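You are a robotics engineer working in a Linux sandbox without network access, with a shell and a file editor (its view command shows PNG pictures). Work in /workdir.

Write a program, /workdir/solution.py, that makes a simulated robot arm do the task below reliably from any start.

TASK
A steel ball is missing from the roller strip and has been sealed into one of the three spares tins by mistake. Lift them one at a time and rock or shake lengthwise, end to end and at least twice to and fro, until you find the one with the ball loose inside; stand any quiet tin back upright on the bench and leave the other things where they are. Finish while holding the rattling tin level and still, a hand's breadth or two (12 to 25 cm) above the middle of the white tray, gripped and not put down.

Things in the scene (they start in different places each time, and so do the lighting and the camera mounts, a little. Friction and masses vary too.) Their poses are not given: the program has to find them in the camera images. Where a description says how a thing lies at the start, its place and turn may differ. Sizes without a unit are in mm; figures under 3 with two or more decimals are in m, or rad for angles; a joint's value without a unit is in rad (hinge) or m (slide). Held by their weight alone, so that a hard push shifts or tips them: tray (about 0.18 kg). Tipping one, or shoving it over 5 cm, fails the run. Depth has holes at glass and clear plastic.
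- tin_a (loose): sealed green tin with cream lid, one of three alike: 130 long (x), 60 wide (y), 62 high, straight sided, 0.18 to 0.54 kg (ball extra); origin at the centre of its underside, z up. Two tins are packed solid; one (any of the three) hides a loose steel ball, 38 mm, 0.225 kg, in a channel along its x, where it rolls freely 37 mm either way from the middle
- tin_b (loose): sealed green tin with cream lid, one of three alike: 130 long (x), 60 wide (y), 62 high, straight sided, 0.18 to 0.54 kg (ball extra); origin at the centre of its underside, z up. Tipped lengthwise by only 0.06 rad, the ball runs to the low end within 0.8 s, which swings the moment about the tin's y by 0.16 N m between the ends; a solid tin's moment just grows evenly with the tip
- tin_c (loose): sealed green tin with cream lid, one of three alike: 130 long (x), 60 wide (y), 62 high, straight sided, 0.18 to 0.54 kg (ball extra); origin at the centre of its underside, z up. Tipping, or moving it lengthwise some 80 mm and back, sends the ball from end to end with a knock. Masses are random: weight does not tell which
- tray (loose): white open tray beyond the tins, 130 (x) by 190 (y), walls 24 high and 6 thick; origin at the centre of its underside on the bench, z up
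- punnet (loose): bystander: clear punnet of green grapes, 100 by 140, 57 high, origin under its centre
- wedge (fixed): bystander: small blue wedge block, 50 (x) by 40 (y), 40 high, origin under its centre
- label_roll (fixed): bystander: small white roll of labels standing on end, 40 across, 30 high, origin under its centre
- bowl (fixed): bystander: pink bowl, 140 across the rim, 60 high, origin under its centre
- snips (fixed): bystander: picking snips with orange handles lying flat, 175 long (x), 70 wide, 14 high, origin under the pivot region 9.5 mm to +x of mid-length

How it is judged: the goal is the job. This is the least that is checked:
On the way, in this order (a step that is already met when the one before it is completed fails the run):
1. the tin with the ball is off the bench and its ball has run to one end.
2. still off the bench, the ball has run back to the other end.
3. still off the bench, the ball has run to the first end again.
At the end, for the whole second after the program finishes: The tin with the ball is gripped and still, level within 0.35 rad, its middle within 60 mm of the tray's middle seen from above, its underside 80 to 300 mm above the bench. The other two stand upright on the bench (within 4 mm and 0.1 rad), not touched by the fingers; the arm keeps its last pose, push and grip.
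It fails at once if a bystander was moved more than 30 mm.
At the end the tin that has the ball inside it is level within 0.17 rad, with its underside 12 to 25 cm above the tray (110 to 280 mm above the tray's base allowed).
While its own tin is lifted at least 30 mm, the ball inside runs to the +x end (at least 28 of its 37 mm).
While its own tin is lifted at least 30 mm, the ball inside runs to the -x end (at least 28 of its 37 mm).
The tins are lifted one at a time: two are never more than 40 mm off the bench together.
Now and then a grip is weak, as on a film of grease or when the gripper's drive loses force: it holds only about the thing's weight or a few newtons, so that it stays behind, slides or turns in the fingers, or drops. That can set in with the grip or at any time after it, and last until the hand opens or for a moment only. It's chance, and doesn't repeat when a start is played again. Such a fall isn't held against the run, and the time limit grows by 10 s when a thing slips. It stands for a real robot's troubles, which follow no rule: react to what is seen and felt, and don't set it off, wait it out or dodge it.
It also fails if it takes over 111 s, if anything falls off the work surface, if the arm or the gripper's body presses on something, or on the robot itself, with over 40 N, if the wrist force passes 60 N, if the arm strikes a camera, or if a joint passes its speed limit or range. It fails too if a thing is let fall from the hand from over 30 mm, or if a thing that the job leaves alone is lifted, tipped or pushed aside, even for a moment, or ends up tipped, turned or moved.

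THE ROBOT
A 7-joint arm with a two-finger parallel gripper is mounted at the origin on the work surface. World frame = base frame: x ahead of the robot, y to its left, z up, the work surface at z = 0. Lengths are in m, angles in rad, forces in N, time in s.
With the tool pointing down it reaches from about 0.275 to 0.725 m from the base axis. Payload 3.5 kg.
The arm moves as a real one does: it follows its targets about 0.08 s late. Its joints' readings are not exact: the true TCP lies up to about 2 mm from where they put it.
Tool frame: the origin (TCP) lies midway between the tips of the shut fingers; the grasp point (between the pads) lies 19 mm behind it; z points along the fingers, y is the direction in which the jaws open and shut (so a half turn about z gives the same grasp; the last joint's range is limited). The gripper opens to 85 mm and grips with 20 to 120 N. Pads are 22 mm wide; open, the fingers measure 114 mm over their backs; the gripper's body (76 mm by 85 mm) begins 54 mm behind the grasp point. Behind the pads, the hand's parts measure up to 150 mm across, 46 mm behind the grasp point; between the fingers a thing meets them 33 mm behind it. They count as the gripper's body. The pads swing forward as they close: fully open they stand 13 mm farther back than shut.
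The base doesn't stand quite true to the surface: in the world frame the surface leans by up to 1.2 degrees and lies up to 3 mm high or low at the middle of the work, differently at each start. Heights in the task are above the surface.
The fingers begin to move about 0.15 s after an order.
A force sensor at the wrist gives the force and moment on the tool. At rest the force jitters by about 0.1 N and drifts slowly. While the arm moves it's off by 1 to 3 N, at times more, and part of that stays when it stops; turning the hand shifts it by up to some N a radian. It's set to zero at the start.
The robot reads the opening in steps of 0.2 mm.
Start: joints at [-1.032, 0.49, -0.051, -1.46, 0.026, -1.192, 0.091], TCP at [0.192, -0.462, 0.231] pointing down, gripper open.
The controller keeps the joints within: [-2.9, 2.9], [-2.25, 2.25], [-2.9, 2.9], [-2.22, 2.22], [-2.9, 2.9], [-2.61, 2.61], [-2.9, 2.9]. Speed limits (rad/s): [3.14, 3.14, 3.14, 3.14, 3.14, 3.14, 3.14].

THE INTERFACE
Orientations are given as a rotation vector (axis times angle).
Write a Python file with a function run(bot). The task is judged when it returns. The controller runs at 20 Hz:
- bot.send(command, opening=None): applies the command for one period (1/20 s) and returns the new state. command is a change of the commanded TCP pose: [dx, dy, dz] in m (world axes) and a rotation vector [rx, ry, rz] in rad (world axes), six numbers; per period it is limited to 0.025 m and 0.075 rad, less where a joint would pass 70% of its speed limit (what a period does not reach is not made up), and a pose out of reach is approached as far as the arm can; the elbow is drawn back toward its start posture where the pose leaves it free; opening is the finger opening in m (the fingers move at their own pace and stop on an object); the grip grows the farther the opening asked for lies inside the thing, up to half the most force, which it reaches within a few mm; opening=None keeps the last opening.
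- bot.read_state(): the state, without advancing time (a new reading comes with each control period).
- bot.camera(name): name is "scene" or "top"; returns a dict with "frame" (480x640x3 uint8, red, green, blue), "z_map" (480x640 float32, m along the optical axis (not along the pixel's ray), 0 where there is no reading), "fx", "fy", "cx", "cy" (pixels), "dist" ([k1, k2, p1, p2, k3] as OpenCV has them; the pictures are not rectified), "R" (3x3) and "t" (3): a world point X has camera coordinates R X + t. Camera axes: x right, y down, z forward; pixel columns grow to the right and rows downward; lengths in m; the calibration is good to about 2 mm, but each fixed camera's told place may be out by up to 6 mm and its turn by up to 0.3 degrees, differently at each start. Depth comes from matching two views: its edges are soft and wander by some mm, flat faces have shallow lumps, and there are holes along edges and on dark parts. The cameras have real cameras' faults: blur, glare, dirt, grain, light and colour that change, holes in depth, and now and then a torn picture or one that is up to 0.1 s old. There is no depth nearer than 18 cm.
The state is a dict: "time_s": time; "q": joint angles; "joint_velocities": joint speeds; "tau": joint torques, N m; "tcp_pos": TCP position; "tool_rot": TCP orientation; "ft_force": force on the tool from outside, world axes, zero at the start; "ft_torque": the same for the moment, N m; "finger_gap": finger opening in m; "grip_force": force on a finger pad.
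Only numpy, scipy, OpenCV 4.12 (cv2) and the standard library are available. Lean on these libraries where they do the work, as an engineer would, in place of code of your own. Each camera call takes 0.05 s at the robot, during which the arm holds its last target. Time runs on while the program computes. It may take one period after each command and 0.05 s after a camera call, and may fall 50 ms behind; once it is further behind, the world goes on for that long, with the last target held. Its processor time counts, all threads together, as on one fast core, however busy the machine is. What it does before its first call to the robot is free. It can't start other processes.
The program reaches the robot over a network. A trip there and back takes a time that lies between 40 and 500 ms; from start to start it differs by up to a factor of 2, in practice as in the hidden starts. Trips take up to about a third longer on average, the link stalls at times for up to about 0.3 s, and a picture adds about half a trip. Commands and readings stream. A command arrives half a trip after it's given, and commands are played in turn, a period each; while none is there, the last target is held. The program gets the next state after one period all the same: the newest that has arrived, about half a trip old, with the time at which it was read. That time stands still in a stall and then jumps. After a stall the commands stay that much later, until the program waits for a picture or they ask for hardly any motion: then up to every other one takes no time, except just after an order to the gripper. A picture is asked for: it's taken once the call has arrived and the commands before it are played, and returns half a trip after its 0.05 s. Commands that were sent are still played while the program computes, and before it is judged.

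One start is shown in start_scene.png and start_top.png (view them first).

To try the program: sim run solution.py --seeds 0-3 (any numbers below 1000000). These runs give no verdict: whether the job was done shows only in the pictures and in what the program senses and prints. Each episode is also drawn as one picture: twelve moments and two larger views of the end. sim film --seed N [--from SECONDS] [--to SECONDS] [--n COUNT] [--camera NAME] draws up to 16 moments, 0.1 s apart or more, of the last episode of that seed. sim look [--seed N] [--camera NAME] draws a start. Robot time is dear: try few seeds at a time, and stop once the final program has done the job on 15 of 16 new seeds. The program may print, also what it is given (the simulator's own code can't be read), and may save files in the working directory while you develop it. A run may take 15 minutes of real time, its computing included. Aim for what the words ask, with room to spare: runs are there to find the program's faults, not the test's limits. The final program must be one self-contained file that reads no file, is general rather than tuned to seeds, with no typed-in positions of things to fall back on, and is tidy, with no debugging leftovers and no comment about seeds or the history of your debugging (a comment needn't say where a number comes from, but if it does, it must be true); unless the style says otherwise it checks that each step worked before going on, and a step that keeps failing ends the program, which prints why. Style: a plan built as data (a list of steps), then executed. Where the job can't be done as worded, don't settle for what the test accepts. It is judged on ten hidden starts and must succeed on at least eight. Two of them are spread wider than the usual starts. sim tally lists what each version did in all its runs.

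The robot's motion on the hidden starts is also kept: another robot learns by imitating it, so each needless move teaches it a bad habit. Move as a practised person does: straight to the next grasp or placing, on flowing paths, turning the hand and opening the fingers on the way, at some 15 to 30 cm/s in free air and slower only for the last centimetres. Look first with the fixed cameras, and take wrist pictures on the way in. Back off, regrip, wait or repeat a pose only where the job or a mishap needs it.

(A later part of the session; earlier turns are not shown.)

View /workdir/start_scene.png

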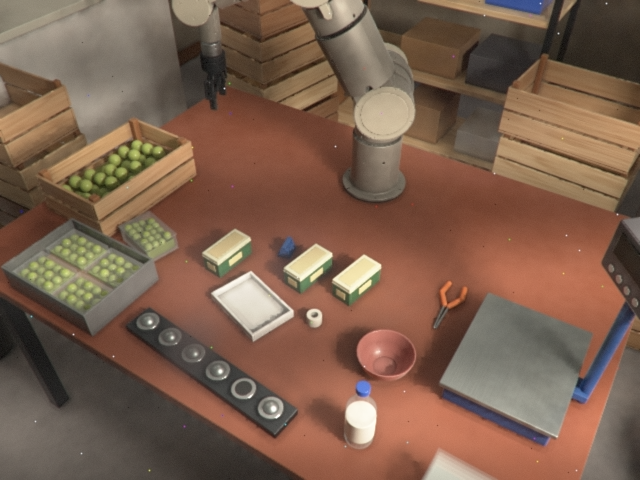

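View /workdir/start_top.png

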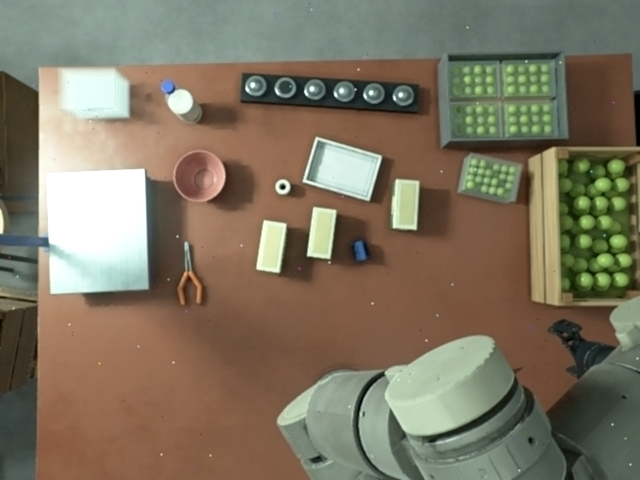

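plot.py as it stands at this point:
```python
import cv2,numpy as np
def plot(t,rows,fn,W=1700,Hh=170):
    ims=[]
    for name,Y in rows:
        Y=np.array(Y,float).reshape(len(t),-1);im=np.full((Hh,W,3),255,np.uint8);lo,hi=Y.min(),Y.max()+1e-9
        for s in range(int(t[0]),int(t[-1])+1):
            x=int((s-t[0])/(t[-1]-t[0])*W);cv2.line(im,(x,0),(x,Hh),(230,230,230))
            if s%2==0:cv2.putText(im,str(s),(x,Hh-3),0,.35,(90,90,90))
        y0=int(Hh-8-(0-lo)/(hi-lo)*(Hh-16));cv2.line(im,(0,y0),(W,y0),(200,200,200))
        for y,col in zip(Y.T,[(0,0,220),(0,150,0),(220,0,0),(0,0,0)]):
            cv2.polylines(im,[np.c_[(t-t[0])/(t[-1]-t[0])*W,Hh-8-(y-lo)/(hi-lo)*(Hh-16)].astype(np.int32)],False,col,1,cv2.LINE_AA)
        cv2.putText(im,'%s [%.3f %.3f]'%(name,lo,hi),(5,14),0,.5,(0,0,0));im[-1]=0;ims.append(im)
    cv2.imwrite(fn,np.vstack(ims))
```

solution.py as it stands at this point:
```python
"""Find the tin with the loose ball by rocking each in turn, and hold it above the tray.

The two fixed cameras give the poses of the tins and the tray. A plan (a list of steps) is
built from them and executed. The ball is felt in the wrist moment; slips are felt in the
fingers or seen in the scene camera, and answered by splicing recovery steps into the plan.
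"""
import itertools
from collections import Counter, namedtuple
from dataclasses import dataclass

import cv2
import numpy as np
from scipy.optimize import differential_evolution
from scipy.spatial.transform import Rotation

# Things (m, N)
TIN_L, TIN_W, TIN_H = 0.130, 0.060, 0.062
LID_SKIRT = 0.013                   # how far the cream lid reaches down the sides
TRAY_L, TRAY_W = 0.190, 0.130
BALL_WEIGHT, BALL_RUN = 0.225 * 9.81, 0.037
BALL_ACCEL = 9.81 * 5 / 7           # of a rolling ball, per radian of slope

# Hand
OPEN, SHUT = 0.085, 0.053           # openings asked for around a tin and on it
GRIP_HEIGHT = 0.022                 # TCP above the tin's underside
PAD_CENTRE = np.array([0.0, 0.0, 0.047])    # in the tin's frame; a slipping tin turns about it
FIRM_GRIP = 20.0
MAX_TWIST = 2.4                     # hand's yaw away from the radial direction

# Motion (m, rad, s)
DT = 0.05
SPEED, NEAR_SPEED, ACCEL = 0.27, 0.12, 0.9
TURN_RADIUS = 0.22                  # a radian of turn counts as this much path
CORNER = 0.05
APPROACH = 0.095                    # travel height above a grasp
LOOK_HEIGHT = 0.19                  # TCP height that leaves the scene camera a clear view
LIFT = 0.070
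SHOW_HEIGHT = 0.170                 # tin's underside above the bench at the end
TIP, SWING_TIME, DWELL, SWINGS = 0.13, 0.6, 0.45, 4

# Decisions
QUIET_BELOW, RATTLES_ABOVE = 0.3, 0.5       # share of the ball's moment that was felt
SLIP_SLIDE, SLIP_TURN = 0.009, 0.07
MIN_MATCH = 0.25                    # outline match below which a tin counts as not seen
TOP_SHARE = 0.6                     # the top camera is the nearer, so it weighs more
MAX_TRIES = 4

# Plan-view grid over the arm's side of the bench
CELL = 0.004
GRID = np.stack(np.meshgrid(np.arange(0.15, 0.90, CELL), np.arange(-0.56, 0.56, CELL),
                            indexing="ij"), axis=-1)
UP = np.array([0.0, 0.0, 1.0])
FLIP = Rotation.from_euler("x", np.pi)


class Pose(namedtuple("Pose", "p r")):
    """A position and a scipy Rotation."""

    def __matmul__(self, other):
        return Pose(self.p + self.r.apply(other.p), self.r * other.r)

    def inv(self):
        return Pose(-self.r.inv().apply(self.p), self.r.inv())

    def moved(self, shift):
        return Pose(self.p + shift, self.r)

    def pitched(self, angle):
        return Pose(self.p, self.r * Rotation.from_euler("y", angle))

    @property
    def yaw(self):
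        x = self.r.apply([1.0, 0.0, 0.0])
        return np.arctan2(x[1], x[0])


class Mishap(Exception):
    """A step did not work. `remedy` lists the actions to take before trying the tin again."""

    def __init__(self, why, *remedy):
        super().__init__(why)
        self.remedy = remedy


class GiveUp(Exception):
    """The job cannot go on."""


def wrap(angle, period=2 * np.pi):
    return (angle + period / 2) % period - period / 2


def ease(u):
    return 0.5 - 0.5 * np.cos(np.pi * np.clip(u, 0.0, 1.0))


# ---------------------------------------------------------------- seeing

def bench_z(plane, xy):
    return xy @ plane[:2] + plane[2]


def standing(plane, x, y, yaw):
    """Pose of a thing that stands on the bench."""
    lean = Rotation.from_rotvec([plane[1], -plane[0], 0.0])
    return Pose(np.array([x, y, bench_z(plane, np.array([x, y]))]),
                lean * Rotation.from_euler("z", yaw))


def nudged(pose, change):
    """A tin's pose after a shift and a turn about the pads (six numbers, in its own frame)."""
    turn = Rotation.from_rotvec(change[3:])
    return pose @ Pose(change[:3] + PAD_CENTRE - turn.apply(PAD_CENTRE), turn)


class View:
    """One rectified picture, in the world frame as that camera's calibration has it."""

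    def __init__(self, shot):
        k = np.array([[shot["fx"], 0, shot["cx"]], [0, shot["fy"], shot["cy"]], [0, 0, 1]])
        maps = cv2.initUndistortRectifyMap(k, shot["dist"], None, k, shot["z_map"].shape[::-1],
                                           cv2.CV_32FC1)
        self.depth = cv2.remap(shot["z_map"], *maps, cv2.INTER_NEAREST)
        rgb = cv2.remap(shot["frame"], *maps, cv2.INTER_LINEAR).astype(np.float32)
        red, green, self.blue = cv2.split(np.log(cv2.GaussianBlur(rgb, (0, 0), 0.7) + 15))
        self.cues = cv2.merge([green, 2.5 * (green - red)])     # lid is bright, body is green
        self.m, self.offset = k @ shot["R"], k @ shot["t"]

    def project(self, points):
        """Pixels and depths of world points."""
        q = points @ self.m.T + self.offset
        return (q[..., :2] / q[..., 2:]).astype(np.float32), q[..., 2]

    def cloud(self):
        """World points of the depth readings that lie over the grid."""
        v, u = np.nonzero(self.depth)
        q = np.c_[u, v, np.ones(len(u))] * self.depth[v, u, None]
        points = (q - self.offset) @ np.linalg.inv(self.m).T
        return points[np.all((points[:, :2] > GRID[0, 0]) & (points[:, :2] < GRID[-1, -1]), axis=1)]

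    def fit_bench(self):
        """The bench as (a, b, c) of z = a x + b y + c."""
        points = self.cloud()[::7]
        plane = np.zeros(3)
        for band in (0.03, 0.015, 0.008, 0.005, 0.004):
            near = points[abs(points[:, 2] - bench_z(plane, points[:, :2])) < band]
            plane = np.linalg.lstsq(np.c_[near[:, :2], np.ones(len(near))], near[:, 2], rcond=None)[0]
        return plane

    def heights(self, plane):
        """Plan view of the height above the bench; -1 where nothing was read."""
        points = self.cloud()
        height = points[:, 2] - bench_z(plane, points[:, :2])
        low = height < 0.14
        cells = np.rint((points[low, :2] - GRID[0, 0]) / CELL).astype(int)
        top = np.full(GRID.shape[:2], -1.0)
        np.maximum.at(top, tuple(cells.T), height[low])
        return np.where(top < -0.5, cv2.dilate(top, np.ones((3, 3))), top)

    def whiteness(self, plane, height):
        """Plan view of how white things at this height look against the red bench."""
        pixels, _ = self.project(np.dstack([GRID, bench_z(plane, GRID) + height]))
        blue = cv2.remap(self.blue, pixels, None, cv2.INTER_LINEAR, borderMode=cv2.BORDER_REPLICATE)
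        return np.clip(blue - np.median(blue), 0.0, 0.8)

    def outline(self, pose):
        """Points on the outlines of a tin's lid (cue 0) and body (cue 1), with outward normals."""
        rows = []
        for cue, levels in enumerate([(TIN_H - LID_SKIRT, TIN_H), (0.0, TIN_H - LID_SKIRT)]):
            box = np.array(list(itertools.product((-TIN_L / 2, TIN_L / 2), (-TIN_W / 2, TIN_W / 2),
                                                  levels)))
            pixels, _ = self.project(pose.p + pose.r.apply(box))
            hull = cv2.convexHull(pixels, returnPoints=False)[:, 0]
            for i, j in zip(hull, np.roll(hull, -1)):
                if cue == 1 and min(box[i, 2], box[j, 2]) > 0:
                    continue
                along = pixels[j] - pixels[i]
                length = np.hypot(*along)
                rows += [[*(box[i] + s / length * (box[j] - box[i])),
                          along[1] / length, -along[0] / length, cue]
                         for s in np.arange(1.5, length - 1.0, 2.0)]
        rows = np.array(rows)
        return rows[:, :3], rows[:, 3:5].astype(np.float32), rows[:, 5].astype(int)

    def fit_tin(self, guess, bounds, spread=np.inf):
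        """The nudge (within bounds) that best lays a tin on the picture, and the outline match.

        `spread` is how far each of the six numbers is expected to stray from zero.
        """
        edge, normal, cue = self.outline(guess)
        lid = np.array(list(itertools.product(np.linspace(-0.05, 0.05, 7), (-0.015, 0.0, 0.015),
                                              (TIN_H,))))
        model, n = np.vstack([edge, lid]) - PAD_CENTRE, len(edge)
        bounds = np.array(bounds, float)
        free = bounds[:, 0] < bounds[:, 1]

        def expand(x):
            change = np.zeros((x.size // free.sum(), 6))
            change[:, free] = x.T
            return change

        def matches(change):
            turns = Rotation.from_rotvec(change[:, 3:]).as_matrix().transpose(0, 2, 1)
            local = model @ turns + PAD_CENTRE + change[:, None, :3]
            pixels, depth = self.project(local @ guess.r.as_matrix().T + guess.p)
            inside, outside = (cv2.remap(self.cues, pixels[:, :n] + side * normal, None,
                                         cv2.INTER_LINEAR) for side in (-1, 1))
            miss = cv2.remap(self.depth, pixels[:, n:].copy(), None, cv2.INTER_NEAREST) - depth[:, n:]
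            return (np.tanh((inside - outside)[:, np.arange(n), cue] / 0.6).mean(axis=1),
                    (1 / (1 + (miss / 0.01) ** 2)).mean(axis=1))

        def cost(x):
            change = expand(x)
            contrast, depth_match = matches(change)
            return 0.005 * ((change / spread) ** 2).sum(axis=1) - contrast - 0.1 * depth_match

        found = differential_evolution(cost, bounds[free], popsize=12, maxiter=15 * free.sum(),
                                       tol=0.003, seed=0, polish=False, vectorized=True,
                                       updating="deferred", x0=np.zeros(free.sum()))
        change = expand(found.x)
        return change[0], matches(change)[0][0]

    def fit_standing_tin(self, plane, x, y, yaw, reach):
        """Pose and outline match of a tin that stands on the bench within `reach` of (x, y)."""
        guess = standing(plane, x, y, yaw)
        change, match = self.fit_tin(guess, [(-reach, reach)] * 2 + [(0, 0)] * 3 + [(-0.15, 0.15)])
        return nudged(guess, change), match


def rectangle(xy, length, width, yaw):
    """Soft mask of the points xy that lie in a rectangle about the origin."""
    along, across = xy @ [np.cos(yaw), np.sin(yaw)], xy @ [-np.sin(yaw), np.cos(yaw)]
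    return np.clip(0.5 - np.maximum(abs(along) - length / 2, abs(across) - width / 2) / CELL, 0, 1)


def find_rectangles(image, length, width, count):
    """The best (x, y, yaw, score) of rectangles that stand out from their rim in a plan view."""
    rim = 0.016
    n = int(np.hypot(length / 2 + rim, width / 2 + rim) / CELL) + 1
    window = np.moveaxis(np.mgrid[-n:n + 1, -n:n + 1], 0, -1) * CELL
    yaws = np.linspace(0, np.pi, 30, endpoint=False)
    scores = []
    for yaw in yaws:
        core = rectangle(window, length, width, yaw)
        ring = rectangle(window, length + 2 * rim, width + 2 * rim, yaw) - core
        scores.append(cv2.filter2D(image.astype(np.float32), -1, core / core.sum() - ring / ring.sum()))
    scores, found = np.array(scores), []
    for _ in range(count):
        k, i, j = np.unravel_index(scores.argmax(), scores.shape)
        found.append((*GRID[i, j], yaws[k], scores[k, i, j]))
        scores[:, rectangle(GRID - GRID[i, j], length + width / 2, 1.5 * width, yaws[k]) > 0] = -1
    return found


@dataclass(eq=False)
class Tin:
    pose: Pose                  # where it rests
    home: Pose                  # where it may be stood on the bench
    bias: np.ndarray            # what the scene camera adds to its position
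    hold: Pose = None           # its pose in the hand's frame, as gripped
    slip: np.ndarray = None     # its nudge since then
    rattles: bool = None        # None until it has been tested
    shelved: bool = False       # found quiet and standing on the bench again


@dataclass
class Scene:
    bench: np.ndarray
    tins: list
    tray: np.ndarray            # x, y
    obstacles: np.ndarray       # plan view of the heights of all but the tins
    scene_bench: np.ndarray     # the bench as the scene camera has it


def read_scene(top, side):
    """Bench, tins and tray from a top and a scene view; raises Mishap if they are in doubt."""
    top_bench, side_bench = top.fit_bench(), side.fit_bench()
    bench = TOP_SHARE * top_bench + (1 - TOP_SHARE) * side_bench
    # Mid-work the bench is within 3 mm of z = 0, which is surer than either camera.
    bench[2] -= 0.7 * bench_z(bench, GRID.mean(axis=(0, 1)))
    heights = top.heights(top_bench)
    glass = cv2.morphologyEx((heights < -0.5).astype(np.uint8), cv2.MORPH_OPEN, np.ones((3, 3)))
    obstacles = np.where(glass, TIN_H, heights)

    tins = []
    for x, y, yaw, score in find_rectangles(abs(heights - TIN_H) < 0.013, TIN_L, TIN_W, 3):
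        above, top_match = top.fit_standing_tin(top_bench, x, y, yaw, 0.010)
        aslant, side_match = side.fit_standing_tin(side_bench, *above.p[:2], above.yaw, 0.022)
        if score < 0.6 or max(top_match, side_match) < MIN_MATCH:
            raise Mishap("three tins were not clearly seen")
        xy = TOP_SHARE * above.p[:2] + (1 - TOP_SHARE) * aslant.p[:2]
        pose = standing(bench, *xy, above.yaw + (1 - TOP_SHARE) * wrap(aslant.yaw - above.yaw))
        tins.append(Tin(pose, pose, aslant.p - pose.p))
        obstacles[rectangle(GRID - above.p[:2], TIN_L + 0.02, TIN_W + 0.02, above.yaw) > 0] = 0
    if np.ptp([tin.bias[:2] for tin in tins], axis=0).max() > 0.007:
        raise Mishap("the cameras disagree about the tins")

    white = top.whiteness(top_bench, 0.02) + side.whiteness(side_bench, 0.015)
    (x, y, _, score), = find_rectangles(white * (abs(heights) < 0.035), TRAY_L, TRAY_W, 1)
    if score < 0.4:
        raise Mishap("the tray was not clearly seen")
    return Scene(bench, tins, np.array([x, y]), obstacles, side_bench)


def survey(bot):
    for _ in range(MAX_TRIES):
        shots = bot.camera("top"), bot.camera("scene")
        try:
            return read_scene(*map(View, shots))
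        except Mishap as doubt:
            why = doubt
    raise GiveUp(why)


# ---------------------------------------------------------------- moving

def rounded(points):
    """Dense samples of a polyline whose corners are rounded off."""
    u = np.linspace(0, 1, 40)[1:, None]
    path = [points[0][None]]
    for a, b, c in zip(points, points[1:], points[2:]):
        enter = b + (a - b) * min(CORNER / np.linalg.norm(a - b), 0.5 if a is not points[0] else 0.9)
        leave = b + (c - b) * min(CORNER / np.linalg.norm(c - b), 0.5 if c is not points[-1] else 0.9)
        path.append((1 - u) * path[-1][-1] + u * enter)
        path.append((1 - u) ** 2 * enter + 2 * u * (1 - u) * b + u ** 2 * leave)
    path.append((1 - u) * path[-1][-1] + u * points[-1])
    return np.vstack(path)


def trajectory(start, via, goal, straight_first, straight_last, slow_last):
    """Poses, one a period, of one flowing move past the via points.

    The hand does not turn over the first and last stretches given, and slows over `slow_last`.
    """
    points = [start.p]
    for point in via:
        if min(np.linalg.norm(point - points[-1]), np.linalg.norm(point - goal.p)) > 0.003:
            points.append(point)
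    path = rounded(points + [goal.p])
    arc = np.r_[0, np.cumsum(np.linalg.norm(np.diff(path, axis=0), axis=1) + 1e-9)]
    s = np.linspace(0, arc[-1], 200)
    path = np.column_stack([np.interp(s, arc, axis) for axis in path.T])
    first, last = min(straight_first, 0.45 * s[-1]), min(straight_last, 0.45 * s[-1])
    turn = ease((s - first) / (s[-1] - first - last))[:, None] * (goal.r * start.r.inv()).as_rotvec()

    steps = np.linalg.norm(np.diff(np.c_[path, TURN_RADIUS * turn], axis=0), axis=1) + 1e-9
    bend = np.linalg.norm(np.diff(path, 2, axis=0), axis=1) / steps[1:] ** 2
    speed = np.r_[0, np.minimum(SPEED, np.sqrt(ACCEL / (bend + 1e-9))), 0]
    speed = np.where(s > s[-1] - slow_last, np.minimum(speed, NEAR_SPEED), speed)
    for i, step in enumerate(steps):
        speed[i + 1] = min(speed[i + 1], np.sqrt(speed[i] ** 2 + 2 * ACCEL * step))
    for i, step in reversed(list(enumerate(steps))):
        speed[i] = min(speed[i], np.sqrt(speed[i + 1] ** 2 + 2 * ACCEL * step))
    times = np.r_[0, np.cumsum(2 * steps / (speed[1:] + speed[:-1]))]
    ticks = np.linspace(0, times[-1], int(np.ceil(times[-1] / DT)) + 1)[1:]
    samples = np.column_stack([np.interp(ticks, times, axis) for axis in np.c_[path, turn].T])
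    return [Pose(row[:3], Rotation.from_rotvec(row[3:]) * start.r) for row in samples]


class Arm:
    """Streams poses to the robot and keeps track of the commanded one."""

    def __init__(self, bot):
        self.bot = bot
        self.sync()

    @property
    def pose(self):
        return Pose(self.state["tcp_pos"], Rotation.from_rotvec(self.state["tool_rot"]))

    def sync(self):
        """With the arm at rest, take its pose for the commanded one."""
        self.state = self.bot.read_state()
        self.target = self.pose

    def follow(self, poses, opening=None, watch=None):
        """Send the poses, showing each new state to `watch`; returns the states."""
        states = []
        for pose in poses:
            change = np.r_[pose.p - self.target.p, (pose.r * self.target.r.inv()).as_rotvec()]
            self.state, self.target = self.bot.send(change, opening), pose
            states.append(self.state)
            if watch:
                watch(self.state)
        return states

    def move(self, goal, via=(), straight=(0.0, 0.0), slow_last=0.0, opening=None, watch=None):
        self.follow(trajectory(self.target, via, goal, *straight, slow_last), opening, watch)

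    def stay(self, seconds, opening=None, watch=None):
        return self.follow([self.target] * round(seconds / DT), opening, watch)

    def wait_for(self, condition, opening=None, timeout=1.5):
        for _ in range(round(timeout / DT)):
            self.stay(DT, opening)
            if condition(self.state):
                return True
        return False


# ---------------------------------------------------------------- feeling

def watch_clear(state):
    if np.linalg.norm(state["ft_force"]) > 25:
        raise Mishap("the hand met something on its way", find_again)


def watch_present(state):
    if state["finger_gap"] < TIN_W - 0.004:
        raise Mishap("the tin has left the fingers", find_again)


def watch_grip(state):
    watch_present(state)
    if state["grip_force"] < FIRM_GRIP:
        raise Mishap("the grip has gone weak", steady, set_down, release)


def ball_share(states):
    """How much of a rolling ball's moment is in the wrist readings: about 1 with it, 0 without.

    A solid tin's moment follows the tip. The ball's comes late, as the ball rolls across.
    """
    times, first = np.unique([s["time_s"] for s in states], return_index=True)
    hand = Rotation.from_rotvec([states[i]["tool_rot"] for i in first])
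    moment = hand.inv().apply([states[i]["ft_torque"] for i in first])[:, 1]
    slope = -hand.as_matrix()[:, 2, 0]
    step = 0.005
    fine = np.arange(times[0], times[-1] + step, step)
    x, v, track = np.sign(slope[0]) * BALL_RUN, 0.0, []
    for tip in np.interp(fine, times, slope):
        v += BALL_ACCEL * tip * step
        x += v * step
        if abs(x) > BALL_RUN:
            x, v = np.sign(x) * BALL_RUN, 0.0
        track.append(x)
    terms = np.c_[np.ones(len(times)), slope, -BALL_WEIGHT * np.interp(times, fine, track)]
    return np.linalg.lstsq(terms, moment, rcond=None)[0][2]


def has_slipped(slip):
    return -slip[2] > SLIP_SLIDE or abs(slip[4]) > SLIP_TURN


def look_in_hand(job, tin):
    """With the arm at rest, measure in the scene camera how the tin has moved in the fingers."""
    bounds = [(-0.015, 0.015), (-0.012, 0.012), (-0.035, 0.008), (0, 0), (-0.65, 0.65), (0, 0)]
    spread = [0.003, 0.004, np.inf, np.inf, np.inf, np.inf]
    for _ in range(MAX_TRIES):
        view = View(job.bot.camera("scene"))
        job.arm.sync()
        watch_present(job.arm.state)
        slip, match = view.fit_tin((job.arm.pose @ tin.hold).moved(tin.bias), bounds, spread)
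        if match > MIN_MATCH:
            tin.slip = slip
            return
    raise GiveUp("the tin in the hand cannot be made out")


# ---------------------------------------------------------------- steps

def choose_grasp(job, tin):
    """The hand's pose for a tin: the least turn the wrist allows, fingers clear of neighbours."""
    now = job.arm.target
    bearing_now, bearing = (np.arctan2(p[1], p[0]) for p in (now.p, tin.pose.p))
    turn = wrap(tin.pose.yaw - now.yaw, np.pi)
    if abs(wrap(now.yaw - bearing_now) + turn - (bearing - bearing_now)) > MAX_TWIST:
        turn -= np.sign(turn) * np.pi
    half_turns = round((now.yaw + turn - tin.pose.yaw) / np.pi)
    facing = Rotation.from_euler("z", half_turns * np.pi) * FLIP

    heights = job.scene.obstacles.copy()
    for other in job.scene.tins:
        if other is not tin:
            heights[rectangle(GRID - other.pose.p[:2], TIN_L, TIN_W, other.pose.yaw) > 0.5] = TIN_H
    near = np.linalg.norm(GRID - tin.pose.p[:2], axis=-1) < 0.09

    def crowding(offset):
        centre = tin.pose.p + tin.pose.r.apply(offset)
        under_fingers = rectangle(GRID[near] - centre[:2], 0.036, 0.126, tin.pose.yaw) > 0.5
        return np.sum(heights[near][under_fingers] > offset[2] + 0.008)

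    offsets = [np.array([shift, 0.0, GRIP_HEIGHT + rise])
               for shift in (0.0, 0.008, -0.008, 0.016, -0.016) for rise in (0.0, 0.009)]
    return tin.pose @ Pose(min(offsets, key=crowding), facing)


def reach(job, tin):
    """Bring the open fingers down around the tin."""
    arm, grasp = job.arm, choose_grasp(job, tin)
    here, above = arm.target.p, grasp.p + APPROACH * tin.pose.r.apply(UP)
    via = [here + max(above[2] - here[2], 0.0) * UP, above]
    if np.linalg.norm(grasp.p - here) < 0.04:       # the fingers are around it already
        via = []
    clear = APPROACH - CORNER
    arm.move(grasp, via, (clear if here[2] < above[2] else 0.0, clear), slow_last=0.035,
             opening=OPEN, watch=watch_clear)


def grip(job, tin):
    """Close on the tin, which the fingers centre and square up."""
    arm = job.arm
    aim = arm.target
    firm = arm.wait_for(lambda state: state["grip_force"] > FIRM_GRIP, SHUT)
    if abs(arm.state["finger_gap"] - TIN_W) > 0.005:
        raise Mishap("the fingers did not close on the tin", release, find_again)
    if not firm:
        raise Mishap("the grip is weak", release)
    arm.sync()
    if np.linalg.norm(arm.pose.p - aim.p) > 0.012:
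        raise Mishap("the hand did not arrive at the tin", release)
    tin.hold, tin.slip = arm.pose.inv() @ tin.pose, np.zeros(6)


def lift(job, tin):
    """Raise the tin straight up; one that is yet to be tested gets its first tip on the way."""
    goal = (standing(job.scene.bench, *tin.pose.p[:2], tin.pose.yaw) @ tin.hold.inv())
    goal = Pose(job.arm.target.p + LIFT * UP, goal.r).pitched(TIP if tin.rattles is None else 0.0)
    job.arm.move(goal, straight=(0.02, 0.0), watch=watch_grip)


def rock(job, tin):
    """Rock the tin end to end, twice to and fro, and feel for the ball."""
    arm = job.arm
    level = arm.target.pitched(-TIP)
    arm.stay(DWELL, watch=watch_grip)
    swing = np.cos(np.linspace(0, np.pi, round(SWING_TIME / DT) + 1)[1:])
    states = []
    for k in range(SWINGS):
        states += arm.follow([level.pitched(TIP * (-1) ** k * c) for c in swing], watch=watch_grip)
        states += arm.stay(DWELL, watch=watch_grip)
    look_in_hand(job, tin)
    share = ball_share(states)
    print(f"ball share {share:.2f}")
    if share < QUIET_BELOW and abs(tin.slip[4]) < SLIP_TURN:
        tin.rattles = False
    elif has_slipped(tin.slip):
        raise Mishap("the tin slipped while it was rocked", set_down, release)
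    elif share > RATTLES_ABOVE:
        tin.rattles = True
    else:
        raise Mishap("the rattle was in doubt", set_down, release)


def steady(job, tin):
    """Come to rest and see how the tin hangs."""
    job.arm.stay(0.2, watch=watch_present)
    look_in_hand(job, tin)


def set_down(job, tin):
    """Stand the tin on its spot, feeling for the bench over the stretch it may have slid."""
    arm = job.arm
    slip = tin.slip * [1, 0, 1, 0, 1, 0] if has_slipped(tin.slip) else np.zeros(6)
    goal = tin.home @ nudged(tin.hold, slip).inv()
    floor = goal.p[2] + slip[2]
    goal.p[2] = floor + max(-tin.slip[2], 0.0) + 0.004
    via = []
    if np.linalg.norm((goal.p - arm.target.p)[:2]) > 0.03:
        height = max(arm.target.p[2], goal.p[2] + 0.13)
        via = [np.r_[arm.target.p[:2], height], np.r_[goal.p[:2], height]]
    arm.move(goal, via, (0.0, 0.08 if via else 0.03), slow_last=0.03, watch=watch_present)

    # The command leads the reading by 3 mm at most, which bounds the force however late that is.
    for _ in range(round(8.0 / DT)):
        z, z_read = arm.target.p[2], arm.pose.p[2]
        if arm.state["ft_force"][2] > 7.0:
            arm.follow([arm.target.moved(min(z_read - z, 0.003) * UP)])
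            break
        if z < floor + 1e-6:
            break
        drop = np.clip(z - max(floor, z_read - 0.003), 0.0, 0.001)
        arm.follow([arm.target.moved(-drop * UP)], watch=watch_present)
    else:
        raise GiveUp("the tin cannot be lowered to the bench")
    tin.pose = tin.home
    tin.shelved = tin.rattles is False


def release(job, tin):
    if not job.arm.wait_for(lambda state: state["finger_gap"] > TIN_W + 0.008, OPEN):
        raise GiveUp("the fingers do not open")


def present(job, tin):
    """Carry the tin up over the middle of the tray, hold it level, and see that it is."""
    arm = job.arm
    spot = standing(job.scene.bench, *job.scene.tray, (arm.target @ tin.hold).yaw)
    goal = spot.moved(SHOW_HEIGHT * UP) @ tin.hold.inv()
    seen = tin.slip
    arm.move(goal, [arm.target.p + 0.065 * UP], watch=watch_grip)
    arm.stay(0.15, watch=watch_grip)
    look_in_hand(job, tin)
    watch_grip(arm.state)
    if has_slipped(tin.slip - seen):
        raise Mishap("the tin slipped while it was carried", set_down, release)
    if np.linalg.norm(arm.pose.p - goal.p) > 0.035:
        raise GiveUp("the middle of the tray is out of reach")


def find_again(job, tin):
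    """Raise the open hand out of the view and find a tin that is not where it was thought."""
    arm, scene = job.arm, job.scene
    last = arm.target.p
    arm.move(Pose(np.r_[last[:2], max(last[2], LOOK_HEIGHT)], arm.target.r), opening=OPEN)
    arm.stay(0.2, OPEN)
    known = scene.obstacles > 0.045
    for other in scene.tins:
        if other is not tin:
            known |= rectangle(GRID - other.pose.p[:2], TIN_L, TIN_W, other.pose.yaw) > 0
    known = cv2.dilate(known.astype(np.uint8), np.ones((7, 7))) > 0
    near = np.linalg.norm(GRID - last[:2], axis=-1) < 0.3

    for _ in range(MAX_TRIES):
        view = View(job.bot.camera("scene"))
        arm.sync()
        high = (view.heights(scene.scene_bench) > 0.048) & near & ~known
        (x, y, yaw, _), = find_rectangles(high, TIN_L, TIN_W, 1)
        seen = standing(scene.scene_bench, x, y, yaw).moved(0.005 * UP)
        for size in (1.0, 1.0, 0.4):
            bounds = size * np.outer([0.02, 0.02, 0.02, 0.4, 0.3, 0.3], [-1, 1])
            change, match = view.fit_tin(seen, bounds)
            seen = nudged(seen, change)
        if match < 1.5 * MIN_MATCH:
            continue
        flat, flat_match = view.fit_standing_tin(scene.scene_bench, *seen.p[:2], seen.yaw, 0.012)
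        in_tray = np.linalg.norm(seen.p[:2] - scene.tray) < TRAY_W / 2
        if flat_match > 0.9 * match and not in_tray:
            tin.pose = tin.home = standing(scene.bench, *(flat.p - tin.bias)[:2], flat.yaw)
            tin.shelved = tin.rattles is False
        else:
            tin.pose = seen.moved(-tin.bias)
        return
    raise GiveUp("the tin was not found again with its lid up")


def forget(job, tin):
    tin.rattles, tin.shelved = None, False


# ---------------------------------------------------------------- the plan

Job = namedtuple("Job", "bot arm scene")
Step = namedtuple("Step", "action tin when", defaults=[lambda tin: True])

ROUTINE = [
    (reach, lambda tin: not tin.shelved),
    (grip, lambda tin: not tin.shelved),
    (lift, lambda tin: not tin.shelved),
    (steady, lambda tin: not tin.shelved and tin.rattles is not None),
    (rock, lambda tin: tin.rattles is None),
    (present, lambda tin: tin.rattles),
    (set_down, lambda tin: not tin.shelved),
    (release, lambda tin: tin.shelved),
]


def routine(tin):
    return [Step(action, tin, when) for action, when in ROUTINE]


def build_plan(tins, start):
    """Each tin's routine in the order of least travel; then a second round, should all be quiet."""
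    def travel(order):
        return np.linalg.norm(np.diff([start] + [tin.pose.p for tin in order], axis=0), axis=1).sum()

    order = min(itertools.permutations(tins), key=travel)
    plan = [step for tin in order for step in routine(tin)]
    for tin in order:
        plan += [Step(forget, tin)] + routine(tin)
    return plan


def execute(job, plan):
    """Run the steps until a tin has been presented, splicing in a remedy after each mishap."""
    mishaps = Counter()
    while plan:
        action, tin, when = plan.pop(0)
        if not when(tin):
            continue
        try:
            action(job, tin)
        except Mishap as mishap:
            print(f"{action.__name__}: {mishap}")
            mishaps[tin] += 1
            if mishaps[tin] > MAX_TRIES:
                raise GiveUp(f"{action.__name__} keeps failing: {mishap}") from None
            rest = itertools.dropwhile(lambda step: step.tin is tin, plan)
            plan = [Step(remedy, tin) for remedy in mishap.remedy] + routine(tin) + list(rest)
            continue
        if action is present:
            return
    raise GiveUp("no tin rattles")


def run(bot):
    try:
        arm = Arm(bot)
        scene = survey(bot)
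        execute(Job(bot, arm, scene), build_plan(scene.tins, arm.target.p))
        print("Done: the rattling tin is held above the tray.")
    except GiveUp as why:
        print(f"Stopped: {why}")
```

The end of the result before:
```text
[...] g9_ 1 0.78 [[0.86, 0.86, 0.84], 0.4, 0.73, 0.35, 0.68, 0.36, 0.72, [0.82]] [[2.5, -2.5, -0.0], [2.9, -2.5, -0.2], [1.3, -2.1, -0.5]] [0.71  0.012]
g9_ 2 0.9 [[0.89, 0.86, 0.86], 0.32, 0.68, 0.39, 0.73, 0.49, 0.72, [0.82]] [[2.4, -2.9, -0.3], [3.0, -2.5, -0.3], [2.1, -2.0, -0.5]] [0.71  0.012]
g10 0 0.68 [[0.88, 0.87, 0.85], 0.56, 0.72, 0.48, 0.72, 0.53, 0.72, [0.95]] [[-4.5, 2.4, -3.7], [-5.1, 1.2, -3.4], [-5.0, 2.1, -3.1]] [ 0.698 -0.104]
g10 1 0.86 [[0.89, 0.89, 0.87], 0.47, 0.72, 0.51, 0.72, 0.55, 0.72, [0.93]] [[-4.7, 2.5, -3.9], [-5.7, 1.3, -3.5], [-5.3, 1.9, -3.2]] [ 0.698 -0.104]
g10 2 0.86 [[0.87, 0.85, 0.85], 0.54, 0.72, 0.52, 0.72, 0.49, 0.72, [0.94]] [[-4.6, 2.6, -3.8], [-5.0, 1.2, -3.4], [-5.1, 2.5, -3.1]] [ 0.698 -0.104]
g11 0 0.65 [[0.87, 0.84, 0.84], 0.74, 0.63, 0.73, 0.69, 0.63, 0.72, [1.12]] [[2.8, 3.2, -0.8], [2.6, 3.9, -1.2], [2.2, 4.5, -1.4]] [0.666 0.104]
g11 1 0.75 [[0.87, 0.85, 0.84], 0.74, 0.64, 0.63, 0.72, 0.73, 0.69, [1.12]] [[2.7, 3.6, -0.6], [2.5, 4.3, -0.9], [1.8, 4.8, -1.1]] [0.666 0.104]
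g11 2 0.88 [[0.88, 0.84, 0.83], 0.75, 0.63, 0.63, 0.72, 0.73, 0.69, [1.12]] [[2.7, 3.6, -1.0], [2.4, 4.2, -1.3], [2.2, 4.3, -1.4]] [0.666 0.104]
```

```bash
cd /workdir; sed -i 's/axis=0).max() > 0.007/axis=0).max() > 0.012/' solution.py; mkdir -p logs
cat > devtail.py <<'E'

import os, pickle
_run=run;_L={'st':[],'ov':[],'shots':[]};_tag=['']
class _Bot:
    def __init__(s,b):s.b=b
    def read_state(s):return s.b.read_state()
    def camera(s,n):
        c=s.b.camera(n);_L['shots'].append((n,_tag[0],c));return c
    def send(s,c,o=None):
        r=s.b.send(c,o);_L['st'].append(dict(r,cmd=c,op=o,tag=_tag[0]));
        _f.write(pickle.dumps(('st',_L['st'][-1])));_f.flush();return r
_fit=View.fit_tin
def _fit2(self,guess,*a):
    r=_fit(self,guess,*a)
    if _tag[0]:
        p=nudged(guess,r[0]);e=self.outline(p)[0];print('   fit',(r[0][:3]*1000).round(1),r[0][3:].round(3),round(float(r[1]),2))
        _f.write(pickle.dumps(('ov',(_tag[0],_L['shots'][-1][2],self.project(p.p+p.r.apply(e))[0],guess.p,guess.r.as_rotvec()))));_f.flush()
    return r
View.fit_tin=_fit2
_Step=Step
def _exec(job,plan,_e=execute):
    print('tins',[(t.pose.p.round(3).tolist(),round(float(t.pose.yaw),2)) for t in job.scene.tins],'tray',job.scene.tray.round(3))
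    _f.write(pickle.dumps(('shots',_L['shots'])))
    import sys
    names={'reach','grip','lift','rock','steady','set_down','release','present','find_again'}
    return _e(job,plan)
execute=_exec
def _wrap(name):
    f=globals()[name]
    def g(job,tin):
        _tag[0]=name;_T.append('%s@%.1f'%(name,job.arm.state['time_s']));return f(job,tin)
    g.__name__=name;globals()[name]=g;return f,g
_T=[];_m=dict(_wrap(n) for n in('reach','grip','lift','rock','steady','set_down','release','present','find_again'))
ROUTINE=[(_m[a],w) for a,w in ROUTINE]
def run(bot):
    global _f
    _f=open('/workdir/logs/%d.pk'%os.getpid(),'wb');print('log',os.getpid())
    _run(_Bot(bot));print(' '.join(_T));s=bot.read_state();print('end',s['tcp_pos'].round(3),s['q'].round(2))
E
cat > dev.sh <<'E'
cat solution.py devtail.py $2 > dev.py; sim run dev.py --seeds $1
E
cat > show.py <<'E'
import pickle,sys,numpy as np,cv2
from plot import plot
from scipy.spatial.transform import Rotation as Rot
def load(n):
    f=open('logs/%s.pk'%n,'rb');D={'st':[],'ov':[],'shots':[]}
    while 1:
        try:k,v=pickle.load(f)
        except EOFError:return D
        D[k].append(v)
if __name__=='__main__':
    ims=[]
    for n in sys.argv[1:]:
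        D=load(n)
        for tag,c,uv,_,_ in D['ov']:
            u,v=uv.mean(0).astype(int);im=cv2.resize(c['frame'][v-40:v+40,u-40:u+40,::-1],None,fx=4,fy=4,interpolation=cv2.INTER_CUBIC)
            for q in (uv-[u-40,v-40]+.5)*4:cv2.circle(im,tuple(q.astype(int)),1,(255,0,0),-1)
            cv2.putText(im,n+tag,(3,14),0,.5,(255,255,255));ims.append(im)
    if ims:
        ims+=[ims[0]*0]*(-len(ims)%5);cv2.imwrite('m2.png',np.vstack([np.hstack(ims[i:i+5]) for i in range(0,len(ims),5)]))
    log=load(sys.argv[1])['st'];g=lambda k:np.array([l[k] for l in log]);t=g('time_s');R=Rot.from_rotvec(g('tool_rot'))
    plot(t,[('cmd speed',np.c_[np.linalg.norm(g('cmd')[:,:3],axis=1)*20,np.linalg.norm(g('cmd')[:,3:],axis=1)*4]),('z',g('tcp_pos')[:,2]),('F',g('ft_force')),('Mtool',R.inv().apply(g('ft_torque'))),('tilt',R.as_matrix()[:,2,:2]),('gap',g('finger_gap')),('grip',g('grip_force'))],'m.png')
E
sh dev.sh 0-3
```

```text
seed 0: ran (22.47 s, 0.27 s of it while the program computed)
  peaks (forces smoothed over 0.04 s; joint_speed as a share of its limit): {'wrist_N': 10.61, 'joint_speed': 0.37}
  printed:
    log 8964
    tins [([0.574, -0.004, 0.002], 2.43), ([0.557, 0.359, 0.007], 0.71), ([0.499, -0.283, -0.002], -0.04)] tray [0.674 0.132]
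       fit [-0.   1.1  0.5] [0.    0.027 0.   ] 0.59
    ball share 0.01
       fit [-0.6 -2.3  0.1] [0.    0.005 0.   ] 0.44
    ball share 1.06
       fit [-1.8  0.9 -1.4] [0.    0.022 0.   ] 0.44
    Done: the rattling tin is held above the tray.
    reach@0.0 grip@3.2 lift@3.7 rock@4.3 set_down@9.2 release@10.5 reach@11.0 grip@13.3 lift@13.8 rock@14.4 present@19.4
    end [0.675 0.131 0.195] [ 0.18  0.93  0.25 -0.71 -0.19 -1.51  1.06]
seed 1: ran (33.33 s, 0.39 s of it while the program computed)
  peaks (forces smoothed over 0.04 s; joint_speed as a share of its limit): {'wrist_N': 10.52, 'joint_speed': 0.42}
  printed:
    log 8965
    tins [([0.525, -0.091, -0.003], 0.25), ([0.627, -0.187, -0.004], -0.04), ([0.482, 0.295, -0.001], 0.13)] tray [0.702 0.024]
       fit [-0.3  1.  -0.5] [0.    0.015 0.   ] 0.5
    ball share 0.11
       fit [-0.1  1.9 -2.4] [ 0.    -0.029  0.   ] 0.46
    ball share 0.09
       fit [ 2.1  5.1 -0.5] [ 0.    -0.023  0.   ] 0.5
    ball share 0.77
       fit [ 2.   1.3 -4.6] [ 0.    -0.063  0.   ] 0.31
    Done: the rattling tin is held above the tray.
    reach@0.0 grip@3.8 lift@4.3 rock@4.9 set_down@9.8 release@11.1 reach@11.5 grip@13.2 lift@13.7 rock@14.3 set_down@19.2 release@20.6 reach@21.1 grip@23.7 lift@24.2 rock@24.8 present@29.7
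    end [0.711 0.025 0.186] [ 0.02  1.04  0.38 -0.48 -0.32 -1.66  0.06]
seed 2: ran (22.28 s, 0.37 s of it while the program computed)
  peaks (forces smoothed over 0.04 s; joint_speed as a share of its limit): {'wrist_N': 11.4, 'joint_speed': 0.38}
  printed:
    log 8967
    tins [([0.462, 0.052, -0.001], 2.67), ([0.459, -0.244, -0.006], 2.7), ([0.337, 0.356, 0.003], 2.69)] tray [0.63  0.112]
       fit [ 0.8 -0.5 -1.9] [0.    0.006 0.   ] 0.61
    ball share 0.05
       fit [ 0.  -3.7 -1.1] [0.    0.022 0.   ] 0.57
    ball share 0.71
       fit [ 1.   0.  -4.1] [0.    0.013 0.   ] 0.5
    Done: the rattling tin is held above the tray.
    reach@0.0 grip@3.1 lift@3.5 rock@4.2 set_down@9.1 release@10.4 reach@10.8 grip@13.1 lift@13.6 rock@14.2 present@19.2
    end [0.629 0.112 0.192] [ 0.21  0.81  0.09 -0.98 -0.05 -1.34  0.76]
seed 3: ran (66.08 s, 0.47 s of it while the program computed)
  peaks (forces smoothed over 0.04 s; joint_speed as a share of its limit): {'wrist_N': 38.04, 'joint_speed': 0.69}
  printed:
    log 8969
    tins [([0.5, 0.287, 0.0], 0.38), ([0.522, 0.103, 0.0], -0.03), ([0.643, -0.206, 0.002], 0.46)] tray [ 0.702 -0.024]
       fit [ 2.9 -6.   1.6] [ 0.    -0.017  0.   ] 0.47
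    ball share 0.10
       fit [ 2.  -4.5 -1.8] [0.    0.016 0.   ] 0.54
    ball share 0.08
       fit [ 4.1 -2.6 -7.7] [ 0.    -0.177  0.   ] 0.61
    ball share 0.97
    rock: the tin slipped while it was rocked
       fit [ 0.9 -2.8 -6.6] [ 0.    -0.282  0.   ] 0.6
    ball share 0.69
    rock: the tin slipped while it was rocked
       fit [-0.  -3.  -4.4] [ 0.    -0.338  0.   ] 0.61
    ball share 0.85
    rock: the tin slipped while it was rocked
       fit [  2.   -3.  -12.9] [ 0.   -0.56  0.  ] 0.62
    ball share 1.08
    rock: the tin slipped while it was rocked
       fit [-1.1 -3.4 -1.3] [ 0.    -0.374  0.   ] 0.61
    ball share 0.32
    rock: the tin slipped while it was rocked
    Stopped: rock keeps failing: the tin slipped while it was rocked
    reach@0.0 grip@3.9 lift@4.4 rock@5.0 set_down@9.9 release@11.1 reach@11.4 grip@15.0 lift@15.5 rock@16.1 set_down@21.0 release@22.3 reach@22.7 grip@24.6 lift@25.1 rock@25.7 set_down@30.6 release@32.2 reach@32.6 grip@33.1 lift@33.6 rock@34.2 set_down@39.1 release@40.2 reach@40.5 grip@41.3 lift@41.9 rock@42.5 set_down@47.4 release@48.5 reach@48.8 grip@49.7 lift@50.2 rock@50.8 set_down@55.7 release@57.0 reach@57.4 grip@58.7 lift@59.2 rock@59.8
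    end [0.5   0.287 0.092] [ 0.68  0.72 -0.06 -1.56 -0.01 -0.72  0.26]
seed 0 drawn, picture: /workdir/pics/film_20_0.png
seed 1 drawn, picture: /workdir/pics/film_20_1.png
seed 2 drawn, picture: /workdir/pics/film_20_2.png
seed 3 drawn, picture: /workdir/pics/film_20_3.png
4 run
```

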